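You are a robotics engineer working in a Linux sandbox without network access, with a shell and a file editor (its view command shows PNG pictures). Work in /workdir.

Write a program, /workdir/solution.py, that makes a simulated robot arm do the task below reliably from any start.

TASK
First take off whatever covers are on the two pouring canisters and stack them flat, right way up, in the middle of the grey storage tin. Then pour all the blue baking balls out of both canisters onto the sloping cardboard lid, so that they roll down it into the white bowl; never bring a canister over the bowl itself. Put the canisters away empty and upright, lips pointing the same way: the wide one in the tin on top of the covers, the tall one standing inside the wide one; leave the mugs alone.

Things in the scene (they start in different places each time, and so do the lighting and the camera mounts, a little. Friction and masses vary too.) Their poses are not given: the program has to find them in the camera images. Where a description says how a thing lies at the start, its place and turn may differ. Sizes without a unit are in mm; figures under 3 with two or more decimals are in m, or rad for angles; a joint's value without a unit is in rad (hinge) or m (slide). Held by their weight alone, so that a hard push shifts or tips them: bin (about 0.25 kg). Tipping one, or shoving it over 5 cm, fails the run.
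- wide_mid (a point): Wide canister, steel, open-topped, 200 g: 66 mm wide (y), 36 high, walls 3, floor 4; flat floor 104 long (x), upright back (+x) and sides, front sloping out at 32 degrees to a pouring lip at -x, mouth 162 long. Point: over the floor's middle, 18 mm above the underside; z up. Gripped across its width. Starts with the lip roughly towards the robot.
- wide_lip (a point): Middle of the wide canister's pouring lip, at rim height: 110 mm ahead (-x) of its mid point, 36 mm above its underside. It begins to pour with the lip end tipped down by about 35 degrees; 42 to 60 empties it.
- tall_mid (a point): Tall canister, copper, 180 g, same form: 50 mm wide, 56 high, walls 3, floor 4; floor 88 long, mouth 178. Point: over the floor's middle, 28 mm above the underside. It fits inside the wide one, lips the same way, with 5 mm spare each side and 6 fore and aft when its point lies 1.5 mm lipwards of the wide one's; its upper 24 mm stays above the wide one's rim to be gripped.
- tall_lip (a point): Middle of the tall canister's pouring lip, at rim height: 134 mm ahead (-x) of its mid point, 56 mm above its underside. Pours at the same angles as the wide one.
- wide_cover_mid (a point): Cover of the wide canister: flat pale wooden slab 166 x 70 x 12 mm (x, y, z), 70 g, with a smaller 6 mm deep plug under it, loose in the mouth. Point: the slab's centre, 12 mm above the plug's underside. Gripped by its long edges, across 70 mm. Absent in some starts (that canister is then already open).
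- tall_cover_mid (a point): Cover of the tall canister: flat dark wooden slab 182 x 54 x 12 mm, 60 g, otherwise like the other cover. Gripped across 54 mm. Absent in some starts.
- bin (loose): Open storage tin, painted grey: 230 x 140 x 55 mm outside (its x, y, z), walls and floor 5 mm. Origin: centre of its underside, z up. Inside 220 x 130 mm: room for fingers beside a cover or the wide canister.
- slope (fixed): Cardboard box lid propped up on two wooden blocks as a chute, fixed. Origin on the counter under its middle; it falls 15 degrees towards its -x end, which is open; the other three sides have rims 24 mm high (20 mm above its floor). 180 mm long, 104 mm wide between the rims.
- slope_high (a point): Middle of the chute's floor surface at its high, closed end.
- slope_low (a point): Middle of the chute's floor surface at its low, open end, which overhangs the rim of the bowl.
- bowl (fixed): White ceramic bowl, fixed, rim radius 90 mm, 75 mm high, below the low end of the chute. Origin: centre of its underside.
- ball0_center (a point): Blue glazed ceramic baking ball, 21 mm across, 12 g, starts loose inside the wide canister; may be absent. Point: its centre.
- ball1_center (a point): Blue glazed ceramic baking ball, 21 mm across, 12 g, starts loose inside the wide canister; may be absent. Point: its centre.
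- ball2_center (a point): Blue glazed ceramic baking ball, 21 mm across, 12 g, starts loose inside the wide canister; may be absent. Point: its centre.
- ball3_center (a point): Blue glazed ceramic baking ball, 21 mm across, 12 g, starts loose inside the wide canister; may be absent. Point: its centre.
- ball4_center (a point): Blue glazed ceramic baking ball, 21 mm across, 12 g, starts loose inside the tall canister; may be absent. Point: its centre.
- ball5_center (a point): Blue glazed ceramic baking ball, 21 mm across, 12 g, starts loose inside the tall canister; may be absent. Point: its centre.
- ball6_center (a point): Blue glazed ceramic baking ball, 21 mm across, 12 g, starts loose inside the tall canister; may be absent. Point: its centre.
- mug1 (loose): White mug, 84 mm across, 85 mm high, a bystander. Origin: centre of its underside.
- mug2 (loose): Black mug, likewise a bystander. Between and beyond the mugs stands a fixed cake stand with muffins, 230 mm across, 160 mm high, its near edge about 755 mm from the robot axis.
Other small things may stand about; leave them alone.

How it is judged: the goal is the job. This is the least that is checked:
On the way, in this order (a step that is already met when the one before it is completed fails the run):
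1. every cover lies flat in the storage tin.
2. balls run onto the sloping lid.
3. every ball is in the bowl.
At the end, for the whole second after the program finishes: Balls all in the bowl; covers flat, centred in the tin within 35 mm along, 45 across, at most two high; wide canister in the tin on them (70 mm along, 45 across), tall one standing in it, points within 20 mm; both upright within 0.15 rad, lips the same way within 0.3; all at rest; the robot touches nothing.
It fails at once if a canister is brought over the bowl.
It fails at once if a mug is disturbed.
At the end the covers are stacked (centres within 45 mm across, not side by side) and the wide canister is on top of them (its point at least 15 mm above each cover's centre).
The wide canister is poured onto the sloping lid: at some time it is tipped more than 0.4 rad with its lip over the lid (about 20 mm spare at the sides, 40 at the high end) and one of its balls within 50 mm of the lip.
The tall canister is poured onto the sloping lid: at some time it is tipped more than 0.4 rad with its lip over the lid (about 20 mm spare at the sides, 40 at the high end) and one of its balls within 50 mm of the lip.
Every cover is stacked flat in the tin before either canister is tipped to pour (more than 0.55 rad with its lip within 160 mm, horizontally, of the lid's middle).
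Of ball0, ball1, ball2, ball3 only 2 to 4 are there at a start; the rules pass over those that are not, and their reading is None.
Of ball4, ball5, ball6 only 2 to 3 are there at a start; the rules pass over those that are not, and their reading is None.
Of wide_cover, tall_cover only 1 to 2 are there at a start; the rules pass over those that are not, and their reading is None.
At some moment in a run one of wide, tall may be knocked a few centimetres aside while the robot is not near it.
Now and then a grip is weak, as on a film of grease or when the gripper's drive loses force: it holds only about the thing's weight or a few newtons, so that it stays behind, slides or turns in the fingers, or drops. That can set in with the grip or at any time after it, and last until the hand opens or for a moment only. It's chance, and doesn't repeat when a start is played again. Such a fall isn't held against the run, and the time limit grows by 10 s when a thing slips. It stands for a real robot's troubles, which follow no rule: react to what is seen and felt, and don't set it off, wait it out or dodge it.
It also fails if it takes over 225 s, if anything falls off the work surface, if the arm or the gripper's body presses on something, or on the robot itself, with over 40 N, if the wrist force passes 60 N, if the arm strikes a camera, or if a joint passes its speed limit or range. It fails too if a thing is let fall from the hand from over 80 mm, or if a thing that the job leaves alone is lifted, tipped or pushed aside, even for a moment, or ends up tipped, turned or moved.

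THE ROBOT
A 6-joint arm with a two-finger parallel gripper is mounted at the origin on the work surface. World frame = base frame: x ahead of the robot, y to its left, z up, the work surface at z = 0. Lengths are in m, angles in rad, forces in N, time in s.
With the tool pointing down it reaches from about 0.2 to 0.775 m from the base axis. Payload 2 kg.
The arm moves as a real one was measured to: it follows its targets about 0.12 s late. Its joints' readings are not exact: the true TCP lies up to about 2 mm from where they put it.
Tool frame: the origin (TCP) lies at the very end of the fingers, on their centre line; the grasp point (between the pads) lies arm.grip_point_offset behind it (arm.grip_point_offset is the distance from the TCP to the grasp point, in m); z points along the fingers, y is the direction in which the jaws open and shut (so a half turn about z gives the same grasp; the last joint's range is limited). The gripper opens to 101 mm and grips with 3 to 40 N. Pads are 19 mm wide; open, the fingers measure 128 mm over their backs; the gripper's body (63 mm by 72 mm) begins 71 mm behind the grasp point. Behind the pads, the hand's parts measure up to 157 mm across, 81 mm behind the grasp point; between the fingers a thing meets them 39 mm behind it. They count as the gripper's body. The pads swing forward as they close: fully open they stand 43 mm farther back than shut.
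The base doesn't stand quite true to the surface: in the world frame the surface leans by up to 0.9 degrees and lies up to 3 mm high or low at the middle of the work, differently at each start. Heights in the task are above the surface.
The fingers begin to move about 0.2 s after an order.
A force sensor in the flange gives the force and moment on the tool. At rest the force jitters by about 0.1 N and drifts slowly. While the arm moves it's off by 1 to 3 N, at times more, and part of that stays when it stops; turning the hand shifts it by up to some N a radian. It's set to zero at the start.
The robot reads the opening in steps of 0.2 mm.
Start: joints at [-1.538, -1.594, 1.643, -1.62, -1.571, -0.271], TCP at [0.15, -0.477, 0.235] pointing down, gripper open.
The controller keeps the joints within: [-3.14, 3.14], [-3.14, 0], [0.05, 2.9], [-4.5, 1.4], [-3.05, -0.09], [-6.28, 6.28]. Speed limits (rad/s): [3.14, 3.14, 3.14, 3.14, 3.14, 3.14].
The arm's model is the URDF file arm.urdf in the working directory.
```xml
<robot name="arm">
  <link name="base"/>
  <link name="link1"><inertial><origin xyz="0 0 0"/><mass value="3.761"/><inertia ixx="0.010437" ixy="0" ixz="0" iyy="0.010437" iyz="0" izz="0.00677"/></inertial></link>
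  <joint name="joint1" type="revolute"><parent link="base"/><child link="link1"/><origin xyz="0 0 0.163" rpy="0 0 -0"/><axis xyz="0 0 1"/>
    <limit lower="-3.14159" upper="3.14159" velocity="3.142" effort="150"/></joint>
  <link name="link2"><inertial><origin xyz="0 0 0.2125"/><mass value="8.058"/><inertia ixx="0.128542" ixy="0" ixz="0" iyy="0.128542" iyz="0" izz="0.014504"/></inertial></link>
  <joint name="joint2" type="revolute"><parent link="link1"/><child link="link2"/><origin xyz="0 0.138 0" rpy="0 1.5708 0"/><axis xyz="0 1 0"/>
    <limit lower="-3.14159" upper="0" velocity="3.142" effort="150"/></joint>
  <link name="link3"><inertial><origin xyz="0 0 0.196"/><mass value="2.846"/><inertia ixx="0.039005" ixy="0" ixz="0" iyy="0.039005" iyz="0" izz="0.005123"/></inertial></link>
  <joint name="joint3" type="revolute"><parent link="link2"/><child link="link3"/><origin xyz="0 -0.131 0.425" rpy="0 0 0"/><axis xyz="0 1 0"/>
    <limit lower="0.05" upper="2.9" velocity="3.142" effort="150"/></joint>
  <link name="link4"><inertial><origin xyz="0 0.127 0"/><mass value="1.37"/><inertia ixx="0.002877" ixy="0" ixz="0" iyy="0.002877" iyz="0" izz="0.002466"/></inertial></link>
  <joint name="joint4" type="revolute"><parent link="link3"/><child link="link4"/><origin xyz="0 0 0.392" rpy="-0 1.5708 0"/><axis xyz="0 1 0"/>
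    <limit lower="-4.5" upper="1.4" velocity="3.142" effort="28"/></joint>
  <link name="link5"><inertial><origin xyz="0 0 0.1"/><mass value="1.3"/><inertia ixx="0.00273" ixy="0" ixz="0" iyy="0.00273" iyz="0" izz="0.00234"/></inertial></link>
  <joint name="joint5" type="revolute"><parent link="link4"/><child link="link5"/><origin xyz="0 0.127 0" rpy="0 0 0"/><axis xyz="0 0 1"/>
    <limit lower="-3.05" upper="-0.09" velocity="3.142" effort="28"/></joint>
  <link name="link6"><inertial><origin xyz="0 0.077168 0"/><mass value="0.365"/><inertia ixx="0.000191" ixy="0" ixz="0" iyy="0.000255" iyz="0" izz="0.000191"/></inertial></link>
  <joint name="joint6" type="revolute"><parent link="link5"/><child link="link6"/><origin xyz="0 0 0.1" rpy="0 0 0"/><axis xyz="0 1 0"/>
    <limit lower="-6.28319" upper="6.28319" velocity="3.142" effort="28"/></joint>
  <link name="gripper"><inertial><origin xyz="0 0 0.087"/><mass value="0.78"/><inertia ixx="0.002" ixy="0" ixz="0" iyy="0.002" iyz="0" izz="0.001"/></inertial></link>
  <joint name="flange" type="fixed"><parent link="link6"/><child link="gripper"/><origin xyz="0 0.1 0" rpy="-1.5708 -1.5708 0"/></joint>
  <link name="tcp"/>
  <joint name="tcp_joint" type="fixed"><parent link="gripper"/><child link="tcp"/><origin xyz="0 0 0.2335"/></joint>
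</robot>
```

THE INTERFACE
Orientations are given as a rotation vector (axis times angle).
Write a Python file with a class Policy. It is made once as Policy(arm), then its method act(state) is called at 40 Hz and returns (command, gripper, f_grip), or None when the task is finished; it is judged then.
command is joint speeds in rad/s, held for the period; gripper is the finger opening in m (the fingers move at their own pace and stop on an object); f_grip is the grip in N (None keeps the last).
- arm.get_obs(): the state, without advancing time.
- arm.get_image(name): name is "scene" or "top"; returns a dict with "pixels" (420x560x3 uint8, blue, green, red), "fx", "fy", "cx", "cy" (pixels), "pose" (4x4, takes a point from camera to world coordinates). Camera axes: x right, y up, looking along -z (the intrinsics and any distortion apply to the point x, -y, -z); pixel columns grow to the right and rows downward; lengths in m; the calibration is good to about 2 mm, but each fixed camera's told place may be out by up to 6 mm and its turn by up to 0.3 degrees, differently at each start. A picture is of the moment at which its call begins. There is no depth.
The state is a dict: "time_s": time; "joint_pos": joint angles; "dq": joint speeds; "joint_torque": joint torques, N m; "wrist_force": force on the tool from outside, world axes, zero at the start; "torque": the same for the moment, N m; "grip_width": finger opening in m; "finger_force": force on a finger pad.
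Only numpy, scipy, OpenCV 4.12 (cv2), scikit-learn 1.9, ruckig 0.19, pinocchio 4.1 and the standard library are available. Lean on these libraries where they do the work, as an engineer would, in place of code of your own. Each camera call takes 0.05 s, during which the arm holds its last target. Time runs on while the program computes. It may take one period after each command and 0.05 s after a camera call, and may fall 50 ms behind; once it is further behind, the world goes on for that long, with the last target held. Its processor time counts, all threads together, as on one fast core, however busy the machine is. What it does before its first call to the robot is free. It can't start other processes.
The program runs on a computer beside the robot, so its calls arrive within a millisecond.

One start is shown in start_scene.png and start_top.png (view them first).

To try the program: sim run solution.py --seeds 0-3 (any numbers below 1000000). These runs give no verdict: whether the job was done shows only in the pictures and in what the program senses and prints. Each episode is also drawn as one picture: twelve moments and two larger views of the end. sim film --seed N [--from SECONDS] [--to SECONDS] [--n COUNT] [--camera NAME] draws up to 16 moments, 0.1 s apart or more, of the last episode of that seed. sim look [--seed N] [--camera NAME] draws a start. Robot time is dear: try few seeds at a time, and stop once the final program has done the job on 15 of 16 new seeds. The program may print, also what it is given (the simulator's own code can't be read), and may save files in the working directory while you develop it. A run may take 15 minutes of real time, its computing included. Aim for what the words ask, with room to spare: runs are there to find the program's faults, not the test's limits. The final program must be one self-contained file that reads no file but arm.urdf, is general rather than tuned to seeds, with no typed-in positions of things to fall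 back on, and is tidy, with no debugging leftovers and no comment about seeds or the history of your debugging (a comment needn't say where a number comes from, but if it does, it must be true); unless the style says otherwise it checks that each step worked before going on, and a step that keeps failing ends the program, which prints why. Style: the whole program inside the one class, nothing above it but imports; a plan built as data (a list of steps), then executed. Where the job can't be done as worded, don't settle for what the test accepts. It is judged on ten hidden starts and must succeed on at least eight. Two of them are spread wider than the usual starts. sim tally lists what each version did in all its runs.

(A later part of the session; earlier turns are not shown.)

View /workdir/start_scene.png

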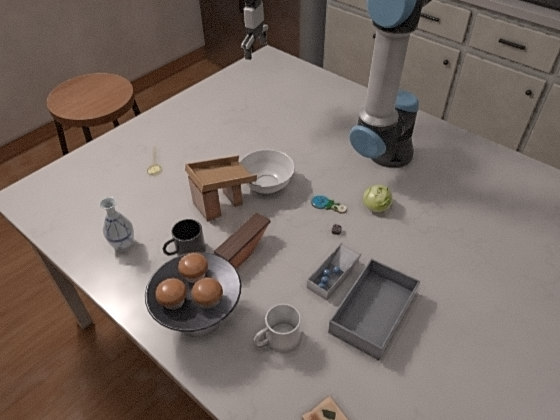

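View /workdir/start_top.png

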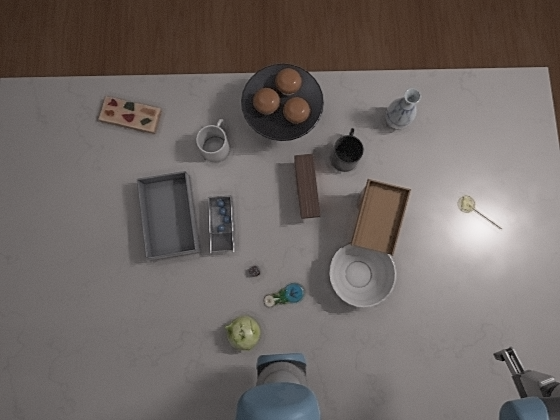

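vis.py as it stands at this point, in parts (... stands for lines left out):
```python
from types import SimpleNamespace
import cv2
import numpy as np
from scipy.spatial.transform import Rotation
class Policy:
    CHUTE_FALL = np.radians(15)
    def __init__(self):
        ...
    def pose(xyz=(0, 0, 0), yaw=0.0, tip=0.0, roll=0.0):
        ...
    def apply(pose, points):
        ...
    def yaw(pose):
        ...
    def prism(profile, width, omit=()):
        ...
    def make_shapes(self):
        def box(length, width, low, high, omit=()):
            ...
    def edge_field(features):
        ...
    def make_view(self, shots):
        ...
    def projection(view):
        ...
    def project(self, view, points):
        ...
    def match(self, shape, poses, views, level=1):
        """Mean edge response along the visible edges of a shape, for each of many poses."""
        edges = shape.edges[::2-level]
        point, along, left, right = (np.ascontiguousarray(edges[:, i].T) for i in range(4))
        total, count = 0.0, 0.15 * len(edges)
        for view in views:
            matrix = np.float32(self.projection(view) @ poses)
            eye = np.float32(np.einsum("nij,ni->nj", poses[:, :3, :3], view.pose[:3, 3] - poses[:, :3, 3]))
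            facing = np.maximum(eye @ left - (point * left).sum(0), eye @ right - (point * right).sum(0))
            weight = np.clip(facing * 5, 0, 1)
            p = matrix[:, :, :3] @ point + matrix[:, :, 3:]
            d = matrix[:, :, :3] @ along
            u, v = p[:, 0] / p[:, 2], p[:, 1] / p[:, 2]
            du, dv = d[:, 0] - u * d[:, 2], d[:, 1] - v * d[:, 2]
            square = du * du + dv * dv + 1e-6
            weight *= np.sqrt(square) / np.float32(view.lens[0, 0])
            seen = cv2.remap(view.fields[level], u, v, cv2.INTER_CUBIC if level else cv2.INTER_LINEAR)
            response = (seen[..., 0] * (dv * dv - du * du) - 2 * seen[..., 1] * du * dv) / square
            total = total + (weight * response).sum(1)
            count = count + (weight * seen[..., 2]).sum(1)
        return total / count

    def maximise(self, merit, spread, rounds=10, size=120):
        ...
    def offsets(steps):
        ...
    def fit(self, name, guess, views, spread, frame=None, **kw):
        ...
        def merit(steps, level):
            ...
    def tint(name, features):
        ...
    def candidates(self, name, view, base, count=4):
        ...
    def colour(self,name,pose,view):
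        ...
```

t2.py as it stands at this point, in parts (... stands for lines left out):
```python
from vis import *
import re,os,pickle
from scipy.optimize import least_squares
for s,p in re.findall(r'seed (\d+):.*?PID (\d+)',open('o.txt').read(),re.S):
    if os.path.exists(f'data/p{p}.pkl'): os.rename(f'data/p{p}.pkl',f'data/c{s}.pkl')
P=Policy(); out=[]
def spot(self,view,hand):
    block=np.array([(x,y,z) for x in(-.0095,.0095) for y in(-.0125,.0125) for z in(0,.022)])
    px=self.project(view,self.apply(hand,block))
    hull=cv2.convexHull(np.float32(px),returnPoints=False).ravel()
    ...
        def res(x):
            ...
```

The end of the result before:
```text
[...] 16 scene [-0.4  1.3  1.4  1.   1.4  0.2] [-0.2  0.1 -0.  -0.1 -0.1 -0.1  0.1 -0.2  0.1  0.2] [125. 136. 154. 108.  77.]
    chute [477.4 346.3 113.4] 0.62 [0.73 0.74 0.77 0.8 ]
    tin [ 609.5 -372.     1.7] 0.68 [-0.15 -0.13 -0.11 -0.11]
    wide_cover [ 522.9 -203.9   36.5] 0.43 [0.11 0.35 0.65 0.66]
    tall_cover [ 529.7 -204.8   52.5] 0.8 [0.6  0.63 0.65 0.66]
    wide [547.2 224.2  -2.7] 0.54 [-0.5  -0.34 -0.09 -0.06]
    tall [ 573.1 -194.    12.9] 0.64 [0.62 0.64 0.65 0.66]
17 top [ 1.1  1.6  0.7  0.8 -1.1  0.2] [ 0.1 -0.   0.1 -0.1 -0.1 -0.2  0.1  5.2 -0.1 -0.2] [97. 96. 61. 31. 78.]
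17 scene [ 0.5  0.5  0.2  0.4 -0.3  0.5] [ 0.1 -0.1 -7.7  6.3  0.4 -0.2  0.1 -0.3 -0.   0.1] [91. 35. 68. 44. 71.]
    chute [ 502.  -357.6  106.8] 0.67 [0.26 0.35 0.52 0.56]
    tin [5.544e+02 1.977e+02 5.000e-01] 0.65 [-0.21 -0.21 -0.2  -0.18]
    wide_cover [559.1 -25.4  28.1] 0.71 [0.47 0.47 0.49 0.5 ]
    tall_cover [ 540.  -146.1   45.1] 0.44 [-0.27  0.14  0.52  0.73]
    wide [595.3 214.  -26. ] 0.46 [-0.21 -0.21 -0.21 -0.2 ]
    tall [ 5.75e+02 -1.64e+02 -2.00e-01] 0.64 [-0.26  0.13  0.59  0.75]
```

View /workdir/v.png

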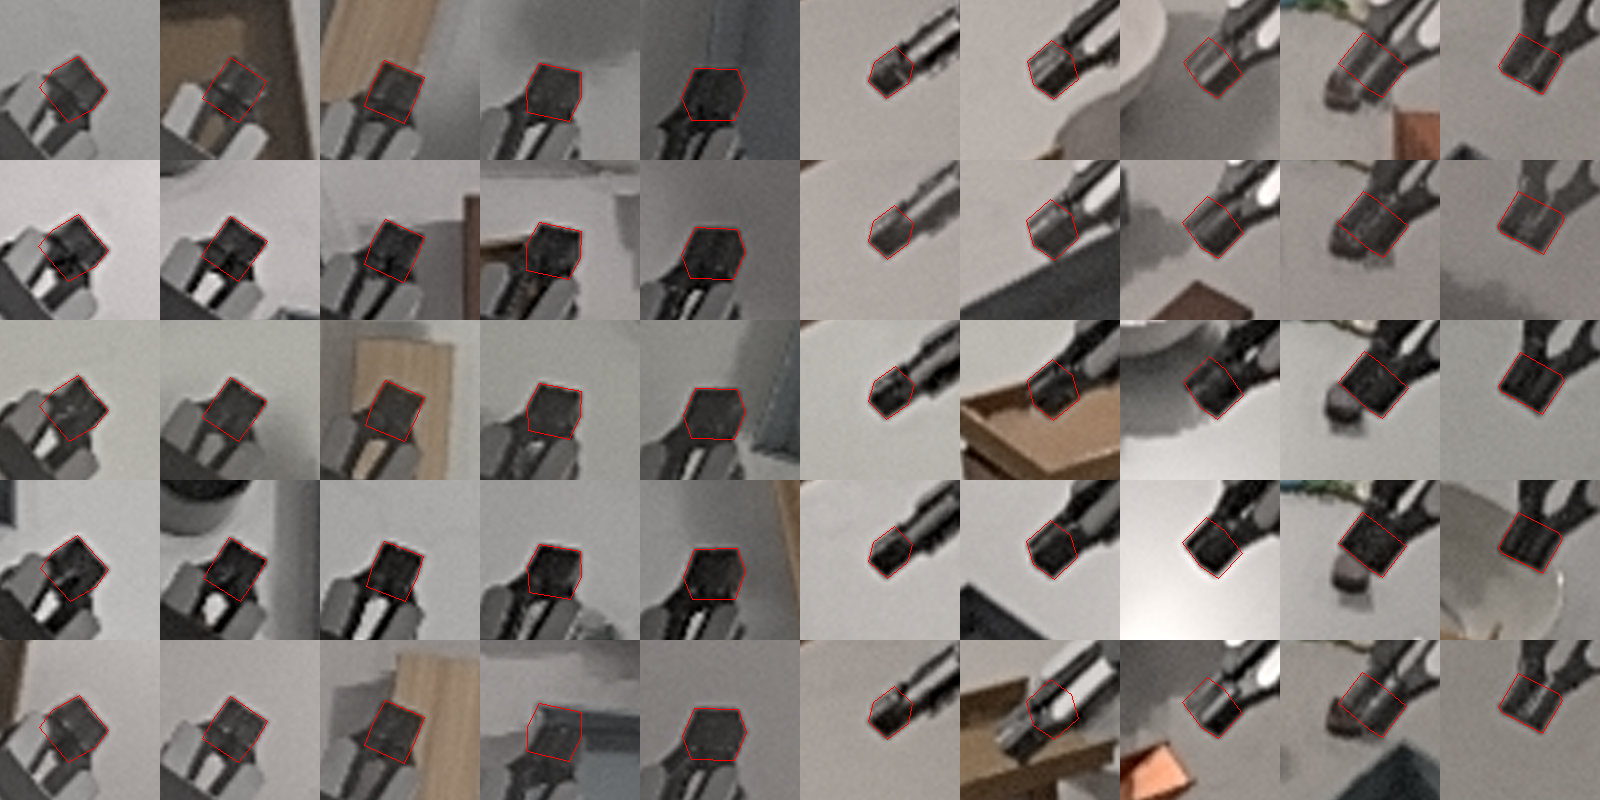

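```bash
cd /workdir; cat > solution.py <<'E'
from itertools import product
from types import SimpleNamespace

import cv2
import numpy as np
import pinocchio as pin
from scipy.optimize import least_squares
from scipy.spatial.transform import Rotation


class Policy:
    """Uncovers two canisters, pours their balls down the chute and nests them in the tin.

    The job is the list in PLAN. Each step is a generator that yields one joint-speed command
    per period, checks its own result and raises Setback if it has to be tried again.

    Poses are 4x4 matrices. A thing's frame has its origin on its underside and z up; the
    chute's lies in the middle of its floor. The hand frame is the TCP frame turned z up.
    """

    class Setback(Exception):
        """A step did not work."""

    PLAN = [
        ("calibrate_cameras",),
        ("survey",),
        ("stack_cover", "wide"),
        ("stack_cover", "tall"),
        ("pour", "wide"),
        ("stow", "wide"),
        ("pour", "tall"),
        ("stow", "tall"),
    ]
    TRIES = 4

    PERIOD = 0.025
    JOINT_SPEED = 1.8
    CREEP_SPEED = 0.02
    GRIP_FORCE = 30.0
    FULL_OPENING = 0.101
    FLIP = np.diag([1.0, -1.0, -1.0, 1.0])

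    # Side profile (x, z; anticlockwise), width and where the fingertips go (x, z), in mm.
    THINGS = {
        "wide": ([(-52, 0), (52, 0), (52, 36), (-110, 36)], 66, (-15, 11)),
        "tall": ([(-44, 0), (44, 0), (44, 56), (-134, 56)], 50, (-24, 37)),
        "wide_cover": ([(-83, 6), (83, 6), (83, 18), (-83, 18)], 70, (0, 3)),
        "tall_cover": ([(-91, 6), (91, 6), (91, 18), (-91, 18)], 54, (0, 3)),
        "tin": ([(-115, 0), (115, 0), (115, 55), (-115, 55)], 140, ()),
        "chute": ([(-91, -4), (91, -4), (91, 20), (-91, 20)], 112, ()),
    }
    TIN_FLOOR = 0.005
    CANISTER_FLOOR = 0.004
    PLUG_DEPTH = 0.006
    CHUTE_FALL = np.radians(15)
    CHUTE_HEIGHT = 0.111
    BOWL_BEYOND_CHUTE = 0.155
    BOWL_RADIUS, BOWL_HEIGHT = 0.092, 0.075
    MUG_RADIUS, MUG_HEIGHT = 0.042, 0.085
    POUR_SPOT = 0.035

    # Fingertip position and hand yaw at which both cameras see the shut fingers.
    CALIBRATION_POSES = [
        ((0.45, -0.40, 0.24), -0.9), ((0.60, -0.22, 0.26), -0.6), ((0.55, -0.08, 0.23), -0.5),
        ((0.62, 0.06, 0.25), -0.3), ((0.55, 0.20, 0.23), -0.2), ((0.45, 0.40, 0.24), 0.0),
    ]

    def __init__(self, arm):
        cv2.setNumThreads(1)
        self.arm = arm
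        self.model = pin.buildModelFromUrdf("arm.urdf")
        self.data = self.model.createData()
        self.tcp = self.model.getFrameId("tcp")
        self.rng = np.random.default_rng(0)
        self.shapes = {name: self.make_shape(name) for name in self.THINGS}
        self.camera_fix = {"top": np.eye(4), "scene": np.eye(4)}
        self.state = None
        self.target = None
        self.speed = np.zeros(6)
        self.opening = self.FULL_OPENING
        self.where = {}
        self.round_things = []
        self.stacked = []
        self.held = None
        self.in_hand = np.eye(4)
        self.commands = self.execute()

    def act(self, state):
        self.state = state
        if self.target is None:
            self.target = np.array(state["joint_pos"])
        self.speed = next(self.commands, None)
        if self.speed is None:
            return None
        self.target = self.target + self.speed * self.PERIOD
        return self.speed, self.opening, self.GRIP_FORCE

    def execute(self):
        for action, *things in self.PLAN:
            label = " ".join([action, *things])
            for _ in range(self.TRIES):
                try:
                    yield from getattr(self, action)(*things)
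                    self.say(f"{label}: done")
                    break
                except self.Setback as why:
                    self.say(f"{label}: {why}")
                    yield from self.brake()
            else:
                self.say(f"giving up: {label} failed {self.TRIES} times")
                return

    def say(self, text):
        print(f"{self.state['time_s']:6.1f} s  {text}")

    # ---------------------------------------------------------------- the steps of the plan

    def calibrate_cameras(self):
        """Correct each camera's told pose by showing it the fingertips at known places."""
        self.opening = 0.0
        self.camera_fix = {camera: np.eye(4) for camera in self.camera_fix}
        points, pixels = [], []
        for point, yaw in self.CALIBRATION_POSES:
            yield from self.move(self.pose(point, yaw, 0.9))
            views = yield from self.look(shots=1)
            points.append(self.hand()[:3, 3])
            pixels.append([self.find_fingertips(view) for view in views])
        for view, seen in zip(views, np.swapaxes(pixels, 0, 1)):
            self.camera_fix[view.name] = self.camera_correction(view, points, seen)

    def survey(self):
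        """Find the chute, the tin, the mugs, the canisters and whichever covers there are."""
        views = yield from self.stand_back()
        self.where = {}
        sloping = self.pose((0, 0, self.CHUTE_HEIGHT), tip=self.CHUTE_FALL)
        for name, lying in (("chute", sloping), ("tin", self.pose())):
            self.note(name, *self.search(name, views, [lying]))
        self.round_things = self.find_round_things(views[0])
        for name in ("wide", "tall"):
            cover, seat = name + "_cover", self.cover_seat(name)
            bare, bare_score = self.search(name, views, [self.pose()])
            lid, lid_score = self.search(cover, views, [self.pose((0, 0, seat[2, 3]))])
            if lid_score > bare_score:
                self.note(cover, lid, lid_score)
                self.where[name] = lid @ np.linalg.inv(seat)
            else:
                self.note(name, bare, bare_score)

    def stack_cover(self, canister):
        if canister + "_cover" in self.where:
            yield from self.stow(canister + "_cover")

    def pour(self, name):
        """Tip a canister with its lip low over the upper half of the chute."""
        yield from self.fetch(name)
        ready = self.raised(self.pouring_pose(name, 15), 0.015)
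        yield from self.carry(ready)
        yield from self.check_grip()
        yield from self.move(self.pouring_pose(name, 28), pace=0.4)
        yield from self.move(*[self.pouring_pose(name, a) for a in range(31, 56, 3)], pace=0.13)
        yield from self.wait(0.8)
        yield from self.check_grip()
        yield from self.move(self.raised(self.pouring_pose(name, 35), 0.015), ready)

    def stow(self, name):
        """Put a thing on top of the stack in the tin."""
        yield from self.fetch(name)
        goal = self.berth(name)
        yield from self.carry(self.raised(goal, max(0.05, 0.08 - goal[2, 3])))
        yield from self.check_grip()
        yield from self.put_down(goal, 0.04 if name == "tall" else 0.012)
        views = yield from self.stand_back()
        self.note(name, *self.fit(name, self.where[name], views, [.004, .004, .003, .02, .02, .03]))
        shift, turn = self.difference(self.where[name], goal)
        if shift > 0.012 or turn > 0.1:
            raise self.Setback(f"{name} lies {shift * 1000:.0f} mm and {turn:.2f} rad off")
        self.stacked.append(name)

    # ---------------------------------------------------------------- handling

    def fetch(self, name):
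        """Find a thing afresh and take it, unless it is in the hand already."""
        if self.held == name:
            return
        views = yield from self.stand_back()
        self.relocate(name, views)
        shape = self.shapes[name]
        grasp, self.opening, room = self.choose_grasp(name)
        above = self.raised(grasp, max(0.05, 0.19 - grasp[2, 3]))
        yield from self.move(above)
        self.check_unmoved(name, views, (yield from self.look()))
        depth = shape.height - shape.grip[1]
        yield from self.move(self.raised(grasp, depth + (0.002 if room > 0.004 else 0.06)))
        try:
            if (yield from self.creep(grasp, 5.0)):
                raise self.Setback(f"the hand met something on its way to {name}")
            approach = self.opening
            yield from self.set_fingers(shape.width - 0.016)
            width = self.state["grip_width"]
            if abs(width - shape.width) > 0.0025:
                yield from self.set_fingers(approach)
                raise self.Setback(f"the fingers closed to {width * 1000:.0f} mm on {name}")
        except self.Setback:
            yield from self.move(above)
            raise
        self.held, self.in_hand = name, np.linalg.inv(grasp) @ self.where[name]

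    def carry(self, goal):
        """Lift the held thing, take it across by a safe way and bring it to the goal."""
        for waypoint in self.choose_route(self.hand(self.target) @ self.in_hand, goal):
            yield from self.move(waypoint, pace=0.7)

    def check_grip(self):
        """Measure how the held thing sits between the pads: it can slide or turn there."""
        views = yield from self.look()
        hand = self.hand()
        pads = hand @ self.pose((0, 0, self.setback(self.state["grip_width"]) + 0.01))
        pose, score = self.fit(self.held, hand @ self.in_hand, views, [.003, .001, .002, 0, .04, 0], pads)
        self.in_hand = np.linalg.inv(hand) @ pose
        return views

    def put_down(self, goal, feel):
        """Lower the held thing, feeling for its support over the last stretch, and let go."""
        yield from self.move(self.raised(goal, feel), pace=0.6)
        if not (yield from self.creep(self.raised(goal, -0.012), 4.0)):
            raise self.Setback(f"felt nothing under {self.held}")
        name = self.held
        self.where[name] = self.hand() @ self.in_hand
        self.held, self.in_hand = None, np.eye(4)
        yield from self.set_fingers(self.shapes[name].width + 0.012)

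    def stand_back(self):
        """Withdraw the empty hand from the cameras' view of the work, and look."""
        hand = self.hand(self.target)
        side = np.copysign(1, hand[1, 3])
        if hand[2, 3] < 0.18:
            yield from self.move(self.raised(hand, 0.19 - hand[2, 3]))
        yield from self.move(self.pose((0.2, 0.36 * side, 0.23), 0.3 * side))
        return (yield from self.look())

    # ---------------------------------------------------------------- choosing poses and ways

    def cover_seat(self, canister):
        """A seated cover's pose in its canister's frame."""
        return self.raised(self.pose(self.shapes[canister].top.mean(0)), -self.PLUG_DEPTH)

    def berth(self, name):
        """Where a thing is to lie in the tin."""
        if name == "tall":
            wide = self.where["wide"]
            return self.level(wide) @ self.pose((-0.0025, 0, self.CANISTER_FLOOR))
        height = self.TIN_FLOOR + sum(self.shapes[below].height for below in self.stacked)
        return self.where["tin"] @ self.pose((0.022 if name == "wide" else 0, 0, height))

    def pouring_pose(self, name, degrees):
        """The canister tipped by an angle, as low as the chute's floor and end rim allow."""
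        outline = self.shapes[name].outline
        tipped = self.pose(tip=np.radians(degrees) - self.CHUTE_FALL) @ self.pose(-outline[3])
        x, _, z = self.apply(tipped, outline[[3, 0, 1]]).T
        rim_x, _, rim_z = self.shapes["chute"].outline[2]
        height = rim_z + 0.01 - np.interp(rim_x - self.POUR_SPOT, x, z)
        return self.where["chute"] @ self.pose((self.POUR_SPOT, 0, height)) @ tipped

    def bowl_centre(self):
        return self.apply(self.level(self.where["chute"]), (-self.BOWL_BEYOND_CHUTE, 0, 0))[:2]

    def obstacles(self, points, ignore):
        """For each obstacle: its name, the points' horizontal distances from it, its height."""
        yield "bowl", self.distance(points, self.bowl_centre()) - self.BOWL_RADIUS, self.BOWL_HEIGHT
        for centre in self.round_things:
            yield "mug", self.distance(points, centre) - self.MUG_RADIUS - 0.003, self.MUG_HEIGHT
        for name, pose in self.where.items():
            if name not in ignore:
                top = self.shapes[name].top
                back = np.linalg.inv(self.level(pose))
                corners, local = self.apply(back @ pose, top), self.apply(back, points)
                nearest = np.clip(local, corners.min(0), corners.max(0))
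                height = pose[2, 3] + np.interp(nearest[..., 0], corners[[1, 0], 0], corners[[1, 0], 2])
                yield name, self.distance(local, nearest[..., :2]), height

    def hand_outline(self, opening):
        """Points on the outer and lower surfaces of the fingers, the knuckles and the body."""
        tip, half = self.setback(opening), opening / 2
        levels = [(0.010, half + 0.0135, tip), (0.010, half + 0.0135, tip + 0.032),
                  (0.013, half + 0.024, tip + 0.044), (0.014, half + 0.028, tip + 0.053),
                  (0.032, 0.036, 0.086)]
        return np.array([(a * x, b * y, z) for x, y, z in levels for a in (-1, 0, 1) for b in (-1, 1)])

    def choose_grasp(self, name):
        """Hand pose, opening and room to spare: near the balance point, clear of neighbours."""
        shape = self.shapes[name]
        ignore = [name, name.removesuffix("_cover")]
        options = []
        for shift, spare in product(np.arange(-0.04, 0.041, 0.005), (0.016, 0.012, 0.009, 0.006)):
            grasp = self.where[name] @ self.pose(
                (shape.grip[0] + shift, 0, shape.grip[1] - self.setback(shape.width)))
            points = self.apply(grasp, self.hand_outline(shape.width + spare))
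            room = min(np.maximum(gap - 1e-6, points[:, 2] - height).min()
                       for _, gap, height in self.obstacles(points, ignore))
            merit = min(room, spare / 2) + 0.1 * min(room, 0.01) - 0.08 * abs(shift)
            options.append((merit, grasp, shape.width + spare, room))
        return max(options, key=lambda option: option[0])[1:]

    def choose_route(self, start, goal):
        """Waypoints that keep the held thing away from the bowl and above all else."""
        body = self.shapes[self.held].edges[::3, 0]
        ignore = [self.held]
        options = []
        for dx, dy in product((0, -0.05, 0.05, 0.1), (0, -0.08, 0.08)):
            via = self.pose((dx, dy, 0)) @ self.blend(start, goal, 0.5)
            way = [self.blend(a, b, u) for a, b in ((start, via), (via, goal)) for u in np.linspace(0, 1, 8)]
            points = np.array([self.apply(pose, body) for pose in way])
            cost, floor = np.hypot(dx, dy), self.MUG_HEIGHT
            for name, gap, height in self.obstacles(points, ignore):
                floor = max(floor, np.max(height * (gap < 0.04)))
                if name == "bowl":
                    cost += 20 * max(0, min(0.04, gap[0].min()) - gap.min())
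            options.append((cost, floor, [via] if dx or dy else []))
        _, floor, vias = min(options, key=lambda option: option[0])
        across = [self.raised(pose, max(0, floor + 0.02 - pose[2, 3])) for pose in (start, *vias, goal)]
        return [*across, goal]

    # ---------------------------------------------------------------- motion

    def hand(self, joints=None):
        joints = self.state["joint_pos"] if joints is None else joints
        pin.framesForwardKinematics(self.model, self.data, np.asarray(joints))
        return self.data.oMf[self.tcp].homogeneous @ self.FLIP

    @staticmethod
    def setback(opening):
        """How far the fingertips, swinging on their links, stand behind the TCP."""
        link, offset = 0.055, 0.0032
        return np.sqrt(link ** 2 - offset ** 2) - np.sqrt(link ** 2 - (offset + opening / 2) ** 2)

    def solve(self, pose, joints):
        """Joints, near the given ones, that put the held thing (or the empty hand) at a pose."""
        goal = pose @ np.linalg.inv(self.in_hand)
        for _ in range(20):
            error = self.twist(self.hand(joints), goal)
            if np.abs(error).max() < 1e-6:
                if np.all((joints > self.model.lowerPositionLimit + 0.03)
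                          & (joints < self.model.upperPositionLimit - 0.03)):
                    return joints
                break
            jacobian = pin.computeFrameJacobian(
                self.model, self.data, joints, self.tcp, pin.LOCAL_WORLD_ALIGNED)
            joints = joints + np.linalg.lstsq(jacobian, error, rcond=1e-4)[0]
        raise self.Setback("a pose is out of reach")

    def command(self, joints):
        """Head for these joints for one period, and notice if the held thing is gone."""
        yield (joints - self.target) / self.PERIOD
        if self.held and self.state["grip_width"] < self.shapes[self.held].width - 0.006:
            name = self.held
            self.where[name] = self.hand() @ self.in_hand
            self.held, self.in_hand = None, np.eye(4)
            raise self.Setback(f"{name} slipped out of the hand")

    def move(self, *poses, pace=1.0):
        """Take the held thing (or the empty hand) smoothly through evenly spaced poses."""
        way = [self.hand(self.target) @ self.in_hand, *poses]
        length, turn = np.sum([self.difference(a, b) for a, b in zip(way, poses)], axis=0)
        if length < 2e-4 and turn < 2e-3:
            return

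        def along(u):
            leg = min(int(u * len(poses)), len(poses) - 1)
            return self.blend(way[leg], way[leg + 1], u * len(poses) - leg)

        path = [self.target]
        for u in np.linspace(0.1, 1, 10):
            path.append(self.solve(along(u), path[-1]))
        sweep = 10 * np.abs(np.diff(path, axis=0)).max()
        duration = max(2.0 * np.sqrt(length) / pace, turn / pace, 1.875 * sweep / self.JOINT_SPEED, 0.3)
        for t in np.linspace(0, 1, int(duration / self.PERIOD) + 2)[1:]:
            yield from self.command(self.solve(along(t ** 3 * (10 - 15 * t + 6 * t * t)), self.target))

    def creep(self, goal, limit):
        """Go down slowly to a pose; stop and return True on meeting a force above the limit."""
        yield from self.wait(0.2)
        start = self.hand(self.target) @ self.in_hand
        count = int(self.difference(start, goal)[0] / (self.CREEP_SPEED * self.PERIOD)) + 1
        forces, trail = [self.state["wrist_force"][2]], [self.target]
        for tick in range(1, count + 6):
            yield from self.command(self.solve(self.blend(start, goal, min(1, tick / count)), self.target))
            if self.state["wrist_force"][2] - np.median(forces[-30:]) > limit:
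                # The arm lags its target, so the target is taken back to where the arm is.
                yield from self.command(trail[-5:][0])
                yield from self.wait(0.15)
                return True
            forces.append(self.state["wrist_force"][2])
            trail.append(self.target)
        return False

    def set_fingers(self, opening):
        self.opening = opening
        yield from self.wait(0.3)
        for _ in range(20):
            before = self.state["grip_width"]
            yield from self.wait(0.125)
            if abs(self.state["grip_width"] - before) < 3e-4:
                return

    def wait(self, seconds):
        for _ in range(round(seconds / self.PERIOD)):
            yield from self.command(self.target)

    def brake(self):
        yield from np.linspace(self.speed, np.zeros(6), 9)[1:]

    # ---------------------------------------------------------------- pictures

    def look(self, shots=2):
        """Let the arm settle; return the top view and the scene view."""
        yield from self.wait(0.2)
        return [self.make_view(camera, [self.arm.get_image(camera) for _ in range(shots)])
                for camera in self.camera_fix]

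    def make_view(self, camera, shots):
        """Average the shots; derive colours relative to the counter's, and edges off the robot."""
        shot = shots[0]
        view = SimpleNamespace(
            name=camera, pose=shot["pose"] @ self.camera_fix[camera],
            lens=np.array([[shot["fx"], 0, -shot["cx"]], [0, -shot["fy"], -shot["cy"]], [0, 0, -1]]),
            pixels=np.mean([each["pixels"] for each in shots], axis=0, dtype=np.float32))
        logs = np.log(view.pixels + 12)
        blue, green, red = cv2.split(logs - np.median(logs[140:320:4, 140:440:4], axis=(0, 1)))
        colours = cv2.merge([(blue + green + red) / 3, 2 * (red - green), 2 * (green - blue)])
        view.colours = cv2.GaussianBlur(colours, (0, 0), 0.6)
        view.free = self.clear_of_robot(view)
        sharp = cv2.merge([layer * view.free for layer in self.edge_field(view.colours)] + [view.free])
        view.edges = [cv2.GaussianBlur(sharp, (0, 0), 2.0), sharp]
        return view

    @staticmethod
    def edge_field(colours):
        """Edge strength, evened out for contrast, times cos and sin of twice the edge normal."""
        gx = cv2.Scharr(colours, cv2.CV_32F, 1, 0, scale=1 / 32)
        gy = cv2.Scharr(colours, cv2.CV_32F, 0, 1, scale=1 / 32)
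        xx, yy, xy = (cv2.transform(each, np.ones((1, 3))) for each in (gx * gx, gy * gy, gx * gy))
        scale = np.sqrt((xx + yy + 1e-12) * (2 * cv2.GaussianBlur(xx + yy, (0, 0), 2.0) + 0.05 ** 2))
        return (xx - yy) / scale, 2 * xy / scale

    def clear_of_robot(self, view):
        """A picture that is 0 where the robot shows and 1 elsewhere."""
        hand = self.hand()
        joints = [placement.translation for placement in self.data.oMi]
        elbow = self.data.oMi[2].act(np.array([0, 0, 0.425]))
        rods = [(joints[2], elbow, 0.06), (joints[3], joints[4], 0.048), (joints[4], joints[5], 0.046),
                (joints[5], joints[6], 0.046), (joints[6], self.apply(hand, (0, 0, 0.125)), 0.046)]
        half, tip = self.state["grip_width"] / 2, self.setback(self.state["grip_width"])
        for side in (-1, 1):
            finger = self.apply(hand, [(0, side * (half + 0.007), tip + 0.007),
                                       (0, side * (half + 0.014), tip + 0.055), (0, side * 0.02, 0.1)])
            rods += [(finger[0], finger[1], 0.013), (finger[1], finger[2], 0.02)]
        free = np.ones(view.pixels.shape[:2], np.float32)
        for a, b, radius in rods:
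            for u, v, depth in self.apply(self.projection(view), np.linspace(a, b, 14)):
                centre = round(u / depth), round(v / depth)
                cv2.circle(free, centre, round(radius * view.lens[0, 0] / depth) + 1, 0.0, -1)
        return free

    @staticmethod
    def projection(view):
        return view.lens @ np.linalg.inv(view.pose)[:3]

    def project(self, view, points):
        scaled = self.apply(self.projection(view), points)
        return scaled[..., :2] / scaled[..., 2:]

    def find_fingertips(self, view):
        """The TCP's pixel, from the dark outline of the shut fingertips."""
        hand = self.hand()
        block = np.array(list(product((-0.0095, 0.0095), (-0.0125, 0.0125), (0, 0.022))))
        corners = self.project(view, self.apply(hand, block))
        hull = cv2.convexHull(np.float32(corners), returnPoints=False).ravel()
        samples = []
        for a, b in zip(hull, np.roll(hull, -1)):
            if min(block[a, 2], block[b, 2]) == 0:
                length = np.linalg.norm(corners[b] - corners[a])
                run = (corners[b] - corners[a]) / length
                samples += [(corners[a] + run * t, (run[1], -run[0])) for t in np.arange(0.25, length, 0.5)]
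        points, normals = np.swapaxes(samples, 0, 1)
        shifts = np.mgrid[-7:7:0.2, -7:7:0.2].reshape(2, -1).T
        outside, inside = (
            cv2.remap(view.pixels.mean(2), np.float32(shifts[:, None] + points + step * normals), None, cv2.INTER_CUBIC)
            for step in (0.8, -0.8))
        return self.project(view, hand[:3, 3]) + shifts[(outside - inside).mean(1).argmax()]

    def camera_correction(self, view, points, pixels):
        told, doubt = view.pose, np.array([0.003] * 3 + [0.0025] * 3)

        def misses(error):
            moved = SimpleNamespace(lens=view.lens, pose=told @ self.offsets(error[None] * doubt)[0])
            return self.project(moved, points) - pixels

        error = np.zeros(6)
        for loss in ("soft_l1", "cauchy"):
            error = least_squares(lambda e: np.r_[misses(e).ravel() / 0.35, e], error, loss=loss, f_scale=1.5).x
        if np.sum(np.linalg.norm(misses(error), axis=1) < 0.8) < 3:
            raise self.Setback(f"the {view.name} camera does not see the fingertips clearly")
        return self.offsets(error[None] * doubt)[0]

    # ---------------------------------------------------------------- finding things

    def make_shape(self, name):
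        """A thing as a prism. Each row of its edges: point, direction, both faces' normals."""
        profile, width, grip = self.THINGS[name]
        outline = np.array([(x, 0, z) for x, z in profile]) / 1000
        across = np.array([0, 1.0, 0])
        half = across * width / 2000
        runs = np.roll(outline, -1, axis=0) - outline
        normals = np.cross(across, runs) / np.linalg.norm(runs, axis=1)[:, None]
        top = np.array([outline[2] - half, outline[3] - half, outline[3] + half, outline[2] + half])
        up = normals[2]
        lines = [(outline[i] - half, outline[i] + half, normals[i - 1], normals[i]) for i in range(4)]
        if name == "chute":  # open at its low end
            lines = [(*lines[0][:2], up, up), *lines[1:3]]
        if name == "tin":  # thick enough for the rim's inner edge to show
            inner = top - np.sign(top) * (0.005, 0.005, 0)
            lines += [(inner[i - 1], inner[i], up, up) for i in range(4)]
        lines += [(outline[i] + side * half, outline[i] + runs[i] + side * half, normals[i], side * across)
                  for i in range(4) for side in (-1, 1)]
        edges = []
        for a, b, left, right in lines:
            length = np.linalg.norm(b - a)
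            count = round(length / 0.007)
            edges += [(a + (b - a) * (k + 0.5) / count, (b - a) / length, left, right) for k in range(count)]
        return SimpleNamespace(outline=outline, top=top, edges=np.float32(edges), width=width / 1000,
                               height=outline[2, 2], grip=np.array(grip) / 1000)

    def match(self, name, poses, views, sharp=True):
        """For each pose, the mean edge response along the thing's visible edges."""
        edges = self.shapes[name].edges[::1 if sharp else 2]
        point, run, left, right = np.ascontiguousarray(edges.transpose(1, 2, 0))
        total, count = 0.0, 0.15 * len(edges)
        for view in views:
            matrix = np.float32(self.projection(view) @ poses)
            eye = np.float32(np.einsum("nij,ni->nj", poses[:, :3, :3], view.pose[:3, 3] - poses[:, :3, 3]))
            facing = np.maximum(eye @ left - (point * left).sum(0), eye @ right - (point * right).sum(0))
            at, heading = matrix[:, :, :3] @ point + matrix[:, :, 3:], matrix[:, :, :3] @ run
            u, v = at[:, 0] / at[:, 2], at[:, 1] / at[:, 2]
            du, dv = heading[:, 0] - u * heading[:, 2], heading[:, 1] - v * heading[:, 2]
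            square = du * du + dv * dv + 1e-6
            weight = np.clip(facing * 5, 0, 1) * np.sqrt(square) / float(view.lens[0, 0])
            seen = cv2.remap(view.edges[sharp], u, v, cv2.INTER_CUBIC if sharp else cv2.INTER_LINEAR)
            response = (seen[..., 0] * (dv * dv - du * du) - 2 * seen[..., 1] * du * dv) / square
            total = total + (weight * response).sum(1)
            count = count + (weight * seen[..., 2]).sum(1)
        return total / count

    def fit(self, name, guess, views, spread, frame=None):
        """Best pose near a guess, and its score, by cross-entropy search from blurred to sharp.

        The spread is the doubt in the guess: three shifts and three turns in the frame's axes.
        """
        frame = self.level(guess) if frame is None else frame
        local, spread = np.linalg.inv(frame) @ guess, np.maximum(spread, 1e-9)
        best, steps = np.zeros(6), self.rng.normal(size=(360, 6)) * spread
        for turn in range(10):
            trials = np.vstack([best, best + steps])
            scores = self.match(name, frame @ self.offsets(trials) @ local, views, turn >= 3)
            scores -= 0.003 * ((trials / spread) ** 2).sum(1)
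            elite = trials[np.argsort(-scores)[:14]]
            best = elite[0]
            steps = self.rng.normal(size=(110, 14)) @ (elite - best) / np.sqrt(14)
            steps += self.rng.normal(size=(110, 6)) * spread * 0.25 * 0.7 ** turn
        return frame @ self.offsets(best[None])[0] @ local, scores.max()

    @staticmethod
    def tint(name, colours):
        """How well colours suit a thing, from 0 to 1: grey for steel and tin, warm for the rest."""
        light, red, yellow = np.moveaxis(colours, -1, 0)
        warm = np.clip((red + yellow - 0.1) / 0.15, 0, 1)
        if name in ("tin", "wide"):
            return 1 - warm
        reddish = np.clip((red - yellow - 0.04) / 0.06, 0, 1)
        return warm * (0.5 + 0.5 * (reddish if name.startswith("tall") else 1 - reddish))

    def colour_score(self, name, pose, view):
        top = self.shapes[name].top
        grid = np.mgrid[-0.42:0.42:15j, -0.35:0.35:5j].T @ [top[0] - top[1], top[2] - top[1]] + top.mean(0)
        pixels = np.float32(self.project(view, self.apply(pose, grid)))
        return min(1, self.tint(name, cv2.remap(view.colours, pixels, None, cv2.INTER_LINEAR)).mean() / 0.7)

    def plan_view(self, view, height):
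        """The colours over the arm's reach, drawn on a level plane, and the map from cell to world."""
        grid = np.array([[0.004, 0, 0.14], [0, 0.004, -0.64], [0, 0, height], [0, 0, 1]])
        colours = cv2.warpPerspective(view.colours, self.projection(view) @ grid, (184, 320),
                                      flags=cv2.INTER_LINEAR | cv2.WARP_INVERSE_MAP,
                                      borderMode=cv2.BORDER_REPLICATE)
        return colours, grid[:2]

    @staticmethod
    def peaks(scores, count, spacing):
        """The highest separate peaks of a map, as (score, column, row)."""
        scores = scores.copy()
        for _ in range(count):
            _, score, _, cell = cv2.minMaxLoc(scores)
            cv2.circle(scores, cell, spacing, -1.0, -1)
            yield score, *cell

    def candidates(self, name, view, lying):
        """Likely poses of a thing that lies in a given way, by matching its top over the plan view."""
        corners = self.apply(lying, self.shapes[name].top)
        middle = corners.mean(0)
        colours, grid = self.plan_view(view, middle[2])
        layers = [*self.edge_field(colours), self.tint(name, colours)]
        yaws = np.radians(np.arange(-90, 90, 5))
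        maps = []
        for yaw in yaws:
            quad = np.int32(16 * (self.apply(self.pose(yaw=yaw), corners - middle)[:, :2] / grid[0, 0] + 36))
            kernels = np.zeros((3, 73, 73), np.float32)
            sides = np.array([cv2.line(np.zeros((73, 73), np.uint8), quad[i - 1], quad[i], 255, 1, cv2.LINE_AA, 4)
                              for i in range(4)])
            border = np.tensordot([1, -1, 1, -1], sides, 1) / sides.sum()
            kernels[:2] = border * np.cos(2 * yaw), border * np.sin(2 * yaw)
            cv2.fillConvexPoly(kernels[2], quad, 1.0, shift=4)
            kernels[2] *= 0.4 / kernels[2].sum()
            maps.append(sum(cv2.filter2D(layer, -1, kernel, borderType=cv2.BORDER_CONSTANT)
                            for layer, kernel in zip(layers, kernels)))
        maps = np.array(maps)
        centred = self.pose(-middle * (1, 1, 0)) @ lying
        return [self.pose((*(grid @ (col, row, 1)), 0), yaws[maps[:, row, col].argmax()]) @ centred
                for _, col, row in self.peaks(maps.max(0), 16, 6)]

    def search(self, name, views, ways_to_lie):
        """Best pose and score of a thing anywhere on the counter."""
        found = []
        for lying in ways_to_lie:
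            guesses = [guess for guess in self.candidates(name, views[0], lying) if not self.in_tin(guess)]
            for guess in guesses[:3]:
                pose, score = self.fit(name, guess, views, [.004, .004, .004, 0, 0, .04])
                found.append((pose, score * self.colour_score(name, pose, views[0])))
        return max(found, key=lambda each: each[1], default=(None, 0))

    def in_tin(self, pose):
        if "tin" not in self.where:
            return False
        local = self.apply(np.linalg.inv(self.where["tin"]), pose[:3, 3])
        return np.all(np.abs(local[:2]) < self.shapes["tin"].top.max(0)[:2])

    def find_round_things(self, view):
        """Centres of the mugs and of anything else with a rim of about their size."""
        colours, grid = self.plan_view(view, self.MUG_HEIGHT)
        y, x = np.mgrid[-14:15, -14:15] * grid[0, 0]
        ring = np.exp(-((np.hypot(x, y) - self.MUG_RADIUS + 0.002) / 0.003) ** 2)
        angle = 2 * np.arctan2(y, x)
        scores = sum(cv2.filter2D(layer, -1, wave(angle) * ring / ring.sum())
                     for layer, wave in zip(self.edge_field(colours), (np.cos, np.sin)))
        return [grid @ (col, row, 1) for score, col, row in self.peaks(scores, 6, 15) if score > 0.36]

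    def note(self, name, pose, score):
        if score < 0.3:
            raise self.Setback(f"cannot make out {name}")
        self.where[name] = pose

    def relocate(self, name, views):
        pose, score = self.fit(name, self.where[name], views, [.004, .004, .002, 0, 0, .04])
        score *= self.colour_score(name, pose, views[0])
        if score < 0.5 or self.difference(pose, self.where[name])[0] > 0.005:
            heights = [0] + [self.cover_seat(name[:4])[2, 3]] * name.endswith("cover")
            other = self.search(name, views, [self.pose((0, 0, z)) for z in heights])
            pose, score = max((pose, score), other, key=lambda each: each[1])
        self.note(name, pose, score)

    def check_unmoved(self, name, earlier, views):
        """Make sure that a thing has not been knocked aside while the hand came over it."""
        for old, new in zip(earlier, views):
            old.edges[True] *= new.free[..., None]
        then, now = (self.match(name, self.where[name][None], each)[0] for each in (earlier, views))
        if now < 0.6 * then:
            raise self.Setback(f"{name} has moved")
        return then, now

    # ---------------------------------------------------------------- geometry

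    @staticmethod
    def pose(position=(0, 0, 0), yaw=0.0, tip=0.0, roll=0.0):
        """A pose; a positive tip lowers the -x end."""
        pose = np.eye(4)
        pose[:3, :3] = pin.rpy.rpyToMatrix(float(roll), -float(tip), float(yaw))
        pose[:3, 3] = position
        return pose

    @staticmethod
    def offsets(twists):
        poses = np.tile(np.eye(4), (len(twists), 1, 1))
        poses[:, :3, :3] = Rotation.from_rotvec(twists[:, 3:]).as_matrix()
        poses[:, :3, 3] = twists[:, :3]
        return poses

    @staticmethod
    def apply(pose, points):
        return np.asarray(points) @ pose[:3, :3].T + pose[:3, 3]

    @staticmethod
    def distance(points, centre):
        return np.linalg.norm(points[..., :2] - centre, axis=-1)

    @staticmethod
    def twist(a, b):
        return np.concatenate([b[:3, 3] - a[:3, 3], pin.log3(b[:3, :3] @ a[:3, :3].T)])

    def difference(self, a, b):
        """Distance and angle between two poses."""
        return np.linalg.norm(self.twist(a, b).reshape(2, 3), axis=1)

    def blend(self, a, b, share):
        twist = self.twist(a, b) * share
        pose = a.copy()
        pose[:3, :3] = pin.exp3(twist[3:]) @ a[:3, :3]
        pose[:3, 3] += twist[:3]
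        return pose

    def level(self, pose):
        return self.pose(pose[:3, 3], np.arctan2(pose[1, 0], pose[0, 0]))

    def raised(self, pose, height):
        return self.pose((0, 0, height)) @ pose
E
cat > devtail.py <<'E'

import pickle, os
_P = Policy
def _f(T):
    return 'None' if T is None else f"{(T[:3,3]*1000).round(1)} rpy {np.degrees(pin.rpy.matrixToRpy(T[:3,:3].copy())).round(1)}"
np.set_printoptions(suppress=True)
class Policy(_P):
    def __init__(s, arm):
        super().__init__(arm); s.log=[]; s.out=open(f'/workdir/runs/p{os.getpid()}.pkl','wb'); s.txt=open(f'/workdir/runs/p{os.getpid()}.txt','w'); print('PID',os.getpid())
    def dbg(s,*a): print(f"{s.state['time_s']:6.1f}",*a,file=s.txt,flush=True)
    def say(s,t): super().say(t); s.dbg('##',t)
    def act(s, st):
        r=super().act(st); s.log.append((st,s.held,s.opening))
        if r is None or len(s.log)>=8: pickle.dump(('log',s.log),s.out); s.out.flush(); s.log=[]
        return r
    def make_view(s,c,shots):
        v=super().make_view(c,shots)
        pickle.dump(('view',c,dict(shots[0],pixels=np.uint8(v.pixels+.5)),s.state,dict(camera_fix=s.camera_fix,where=s.where,held=s.held,in_hand=s.in_hand,stacked=s.stacked,round_things=s.round_things)),s.out); return v
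    def note(s,n,p,sc): s.dbg('note',n,_f(p),round(float(sc),2)); super().note(n,p,sc)
    def search(s,n,*a,**k):
        r=super().search(n,*a,**k); s.dbg('  search',n,_f(r[0]),round(float(r[1]),2)); return r
    def choose_grasp(s,*a):
        r=super().choose_grasp(*a); s.dbg('grasp',_f(np.linalg.inv(s.where[a[0]])@r[0]),np.round(r[1:],4)); return r
    def check_grip(s,*a):
        r=yield from super().check_grip(*a); s.dbg('inhand',s.held,_f(np.linalg.inv(s.in_hand))); return r
    def put_down(s,goal,*a):
        n=s.held; r=yield from super().put_down(goal,*a); s.dbg('put',n,_f(np.linalg.inv(goal)@s.where[n]),'goal',_f(goal)); return r
E
mkdir -p runs; cat > run.sh <<'E'
cd /workdir; cat solution.py devtail.py $2 > dev.py; sim run dev.py --seeds $1 > o.txt 2>&1
python3 - <<'P'
import re,os
t=open('o.txt').read()
for s,p in re.findall(r'seed (\d+):.*?PID (\d+)',t,re.S):
    for e in('pkl','txt'): os.rename(f'runs/p{p}.{e}',f'runs/{s}.{e}')
print('\n'.join(l.replace('(forces smoothed over 0.04 s; joint_speed as a share of its limit)','') for l in t.splitlines() if not re.search('PID|printed:|: done',l)))
P
E
time bash run.sh 0-3; cat runs/0.txt runs/3.txt
```

```text
seed 0: ran (90.86 s, 1.76 s of it while the program computed)
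  peaks : {'wrist_N': 12.63, 'joint_speed': 0.48}
      40.5 s  pour wide: wide has moved
seed 1: ran (89.82 s, 2.02 s of it while the program computed)
  peaks : {'wrist_N': 19.42, 'joint_speed': 0.54}
seed 2: ran (98.42 s, 2.04 s of it while the program computed)
  peaks : {'wrist_N': 19.21, 'joint_speed': 0.5}
      70.3 s  pour tall: the hand met something on its way to tall
      79.2 s  pour tall: the hand met something on its way to tall
      88.0 s  pour tall: the hand met something on its way to tall
      96.9 s  pour tall: the hand met something on its way to tall
      97.1 s  giving up: pour tall failed 4 times
seed 3: ran (73.55 s, 2.08 s of it while the program computed)
  peaks : {'wrist_N': 12.54, 'joint_speed': 0.55}
seed 0 drawn, picture: /workdir/pics/film_34_0.png
seed 1 drawn, picture: /workdir/pics/film_34_1.png
seed 2 drawn, picture: /workdir/pics/film_34_2.png
seed 3 drawn, picture: /workdir/pics/film_34_3.png
4 run
   8.0 ## calibrate_cameras: done
  10.0   search chute [ 588.2 -185.   111.2] rpy [  0.  -15.   11.6] 0.64
  10.0 note chute [ 588.2 -185.   111.2] rpy [  0.  -15.   11.6] 0.64
  10.0   search tin [587.4 403.4   2.9] rpy [  0.    0.  -16.5] 0.62
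  10.0 note tin [587.4 403.4   2.9] rpy [  0.    0.  -16.5] 0.62
  10.0   search wide [586.7 157.1  -4.2] rpy [-0.   0.  14.2] 0.39
  10.0   search wide_cover [577.9  84.1  32.7] rpy [ 0.  -0.  14.1] 0.73
  10.0 note wide_cover [577.9  84.1  32.7] rpy [ 0.  -0.  14.1] 0.73
  10.0   search tall [599.  -59.8  11.3] rpy [ 0.  -0.  -5.2] 0.65
  10.0   search tall_cover [553.3 -55.5  51. ] rpy [ 0.   0.  -4.7] 0.8
  10.0 note tall_cover [553.3 -55.5  51. ] rpy [ 0.   0.  -4.7] 0.8
  10.0 ## survey: done
  11.9 note wide_cover [578.1  84.2  32.8] rpy [ 0. -0. 14.] 0.73
  11.9 grasp [  0.   -0.  -12.3] rpy [0. 0. 0.] [0.086  0.0425]
  19.5 inhand wide_cover [ -1.1   1.1 -11.9] rpy [ 0.  -0.4 -0. ]
  22.1 put wide_cover [0.1 0.2 3.2] rpy [ 0. -0. -0.] goal [587.4 403.4   7.9] rpy [  0.    0.  -16.5]
  24.4 note wide_cover [586.6 403.8  11. ] rpy [ -0.1   0.5 -16.3] 0.79
  24.4 ## stack_cover wide: done
  24.8 note tall_cover [553.4 -55.4  50.5] rpy [ 0.   0.  -4.8] 0.81
  24.8 grasp [-0.  -0.  -5.9] rpy [ 0. -0.  0.] [0.07   0.0136]
  33.5 inhand tall_cover [-1.1  1.7 -5.7] rpy [ 0.  1. -0.]
  35.9 put tall_cover [0.3 0.2 2. ] rpy [ 0.  -0.1  0. ] goal [587.4 403.4  25.9] rpy [  0.    0.  -16.5]
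  38.3 note tall_cover [587.5 403.5  27.4] rpy [  0.7  -0.3 -16. ] 0.54
  38.3 ## stack_cover tall: done
  38.7 note wide [603.1  93.4   1.9] rpy [ 0. -0. 14.] 0.52
  38.7 grasp [-15.   -0.   -2.5] rpy [0. 0. 0.] [0.082  0.0528]
  40.5 ## pour wide: wide has moved
  42.5   search wide [531.4 105.1   1.2] rpy [-0.   0.  11.3] 0.62
  42.5 note wide [531.4 105.1   1.2] rpy [-0.   0.  11.3] 0.62
  42.5 grasp [-15.   -0.   -2.5] rpy [0. 0. 0.] [0.082 0.059]
  50.7 inhand wide [-16.9   0.6  -2.8] rpy [ 0.   2.5 -0. ]
  56.0 inhand wide [-15.3   1.8  -3.3] rpy [0.  1.1 0. ]
  57.4 ## pour wide: done
  60.6 inhand wide [-17.8   1.   -1.6] rpy [ 0. -0.  0.]
  63.0 put wide [-0.1 -0.1  0.9] rpy [-0.  0. -0.] goal [608.4 397.2  43.9] rpy [  0.    0.  -16.5]
  65.3 note wide [609.4 397.   46.3] rpy [  1.1  -0.  -16.6] 0.7
  65.3 ## stow wide: done
  65.7 note tall [599.3 -58.3   1.8] rpy [ 0.   0.  -5.3] 0.63
  65.7 grasp [-24.    0.   29.3] rpy [0. 0. 0.] [0.066  0.0104]
  73.7 inhand tall [-22.8   0.2  28.7] rpy [-0.  0.  0.]
  79.1 inhand tall [-22.2   1.2  29.7] rpy [ 0.  -0.3  0. ]
  80.6 ## pour tall: done
  83.7 inhand tall [-26.2  -0.3  28.8] rpy [-0.  -1.7 -0. ]
  87.2 put tall [-0.1 -0.   2.1] rpy [-0.  0.  0.] goal [607.  397.7  50.3] rpy [  0.    0.  -16.6]
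  89.4 note tall [611.5 396.9  51.8] rpy [ -0.7   0.9 -16.2] 0.55
  89.4 ## stow tall: done
   8.0 ## calibrate_cameras: done
  10.0   search chute [518.2 253.5 111.9] rpy [ -0.  -15.  -12.6] 0.62
  10.0 note chute [518.2 253.5 111.9] rpy [ -0.  -15.  -12.6] 0.62
  10.0   search tin [ 426.6 -309.9   -6.5] rpy [-0.   0.   2.2] 0.68
  10.0 note tin [ 426.6 -309.9   -6.5] rpy [-0.   0.   2.2] 0.68
  10.0   search wide [ 480.2 -208.8    6.1] rpy [ 0.  -0.   2.6] 0.4
  10.0   search wide_cover [555.1  59.   26.3] rpy [ -0.   -0.  -16.4] 0.7
  10.0 note wide_cover [555.1  59.   26.3] rpy [ -0.   -0.  -16.4] 0.7
  10.0   search tall [ 609.7 -185.    -3.2] rpy [ -0.   0. -31.] 0.61
  10.0   search tall_cover [ 567.3 -156.7   47.9] rpy [ -0.   -0.  -31.5] 0.43
  10.0 note tall [ 609.7 -185.    -3.2] rpy [ -0.   0. -31.] 0.61
  10.0 ## survey: done
  12.2 note wide_cover [555.1  58.9  26.2] rpy [ -0.   -0.  -16.3] 0.71
  12.2 grasp [ -0.    0.  -12.3] rpy [0. 0. 0.] [0.086  0.0542]
  20.0 inhand wide_cover [  0.7   1.5 -12.5] rpy [-0.   0.4  0. ]
  22.8 put wide_cover [ 0.1 -0.1  0.1] rpy [-0. -0. -0.] goal [ 426.6 -309.9   -1.5] rpy [-0.   0.   2.2]
  24.9 note wide_cover [ 426.5 -310.1   -0.5] rpy [-0.4 -0.4  2.1] 0.84
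  24.9 ## stack_cover wide: done
  24.9 ## stack_cover tall: done
  25.3 note wide [583.9  53.   -2.1] rpy [ -0.   -0.  -16.4] 0.58
  25.3 grasp [-15.    0.   -2.5] rpy [ 0. -0.  0.] [0.082  0.0547]
  33.2 inhand wide [-15.5  -0.2  -0.9] rpy [0.  3.8 0. ]
  38.4 inhand wide [-13.3   0.3  -1.4] rpy [ 0.   0.5 -0. ]
  39.8 ## pour wide: done
  43.1 inhand wide [-16.2   0.5  -3.9] rpy [ 0.   1.8 -0. ]
  45.5 put wide [ 0.1 -0.1  5.5] rpy [-0. -0.  0.] goal [ 448.5 -309.    16.5] rpy [-0.   0.   2.2]
  47.5 note wide [ 450.2 -310.6   18.5] rpy [-2.2 -0.4  2.4] 0.55
  47.5 ## stow wide: done
  47.9   search tall [ 587.4 -116.4   -3.4] rpy [  0.   -0.  -41.8] 0.64
  47.9 note tall [ 587.4 -116.4   -3.4] rpy [  0.   -0.  -41.8] 0.64
  47.9 grasp [-24.    0.   29.3] rpy [0. 0. 0.] [0.066  0.0735]
  56.3 inhand tall [-22.9  -0.1  27.4] rpy [-0.   0.8 -0. ]
  61.6 inhand tall [-22.1   0.3  29.1] rpy [-0.   0.4  0. ]
  63.2 ## pour tall: done
  66.5 inhand tall [-21.9   2.5  27.6] rpy [-0.   1.4  0. ]
  70.1 put tall [ 0.2 -0.1  2.3] rpy [-0. -0.  0.] goal [ 447.7 -310.7   22.5] rpy [ 0.  -0.   2.4]
  72.0 note tall [ 449.5 -307.3   20.5] rpy [-0.7  0.2  1.7] 0.54
  72.0 ## stow tall: done

real	3m14.009s
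user	0m0.078s
sys	0m0.013s
```

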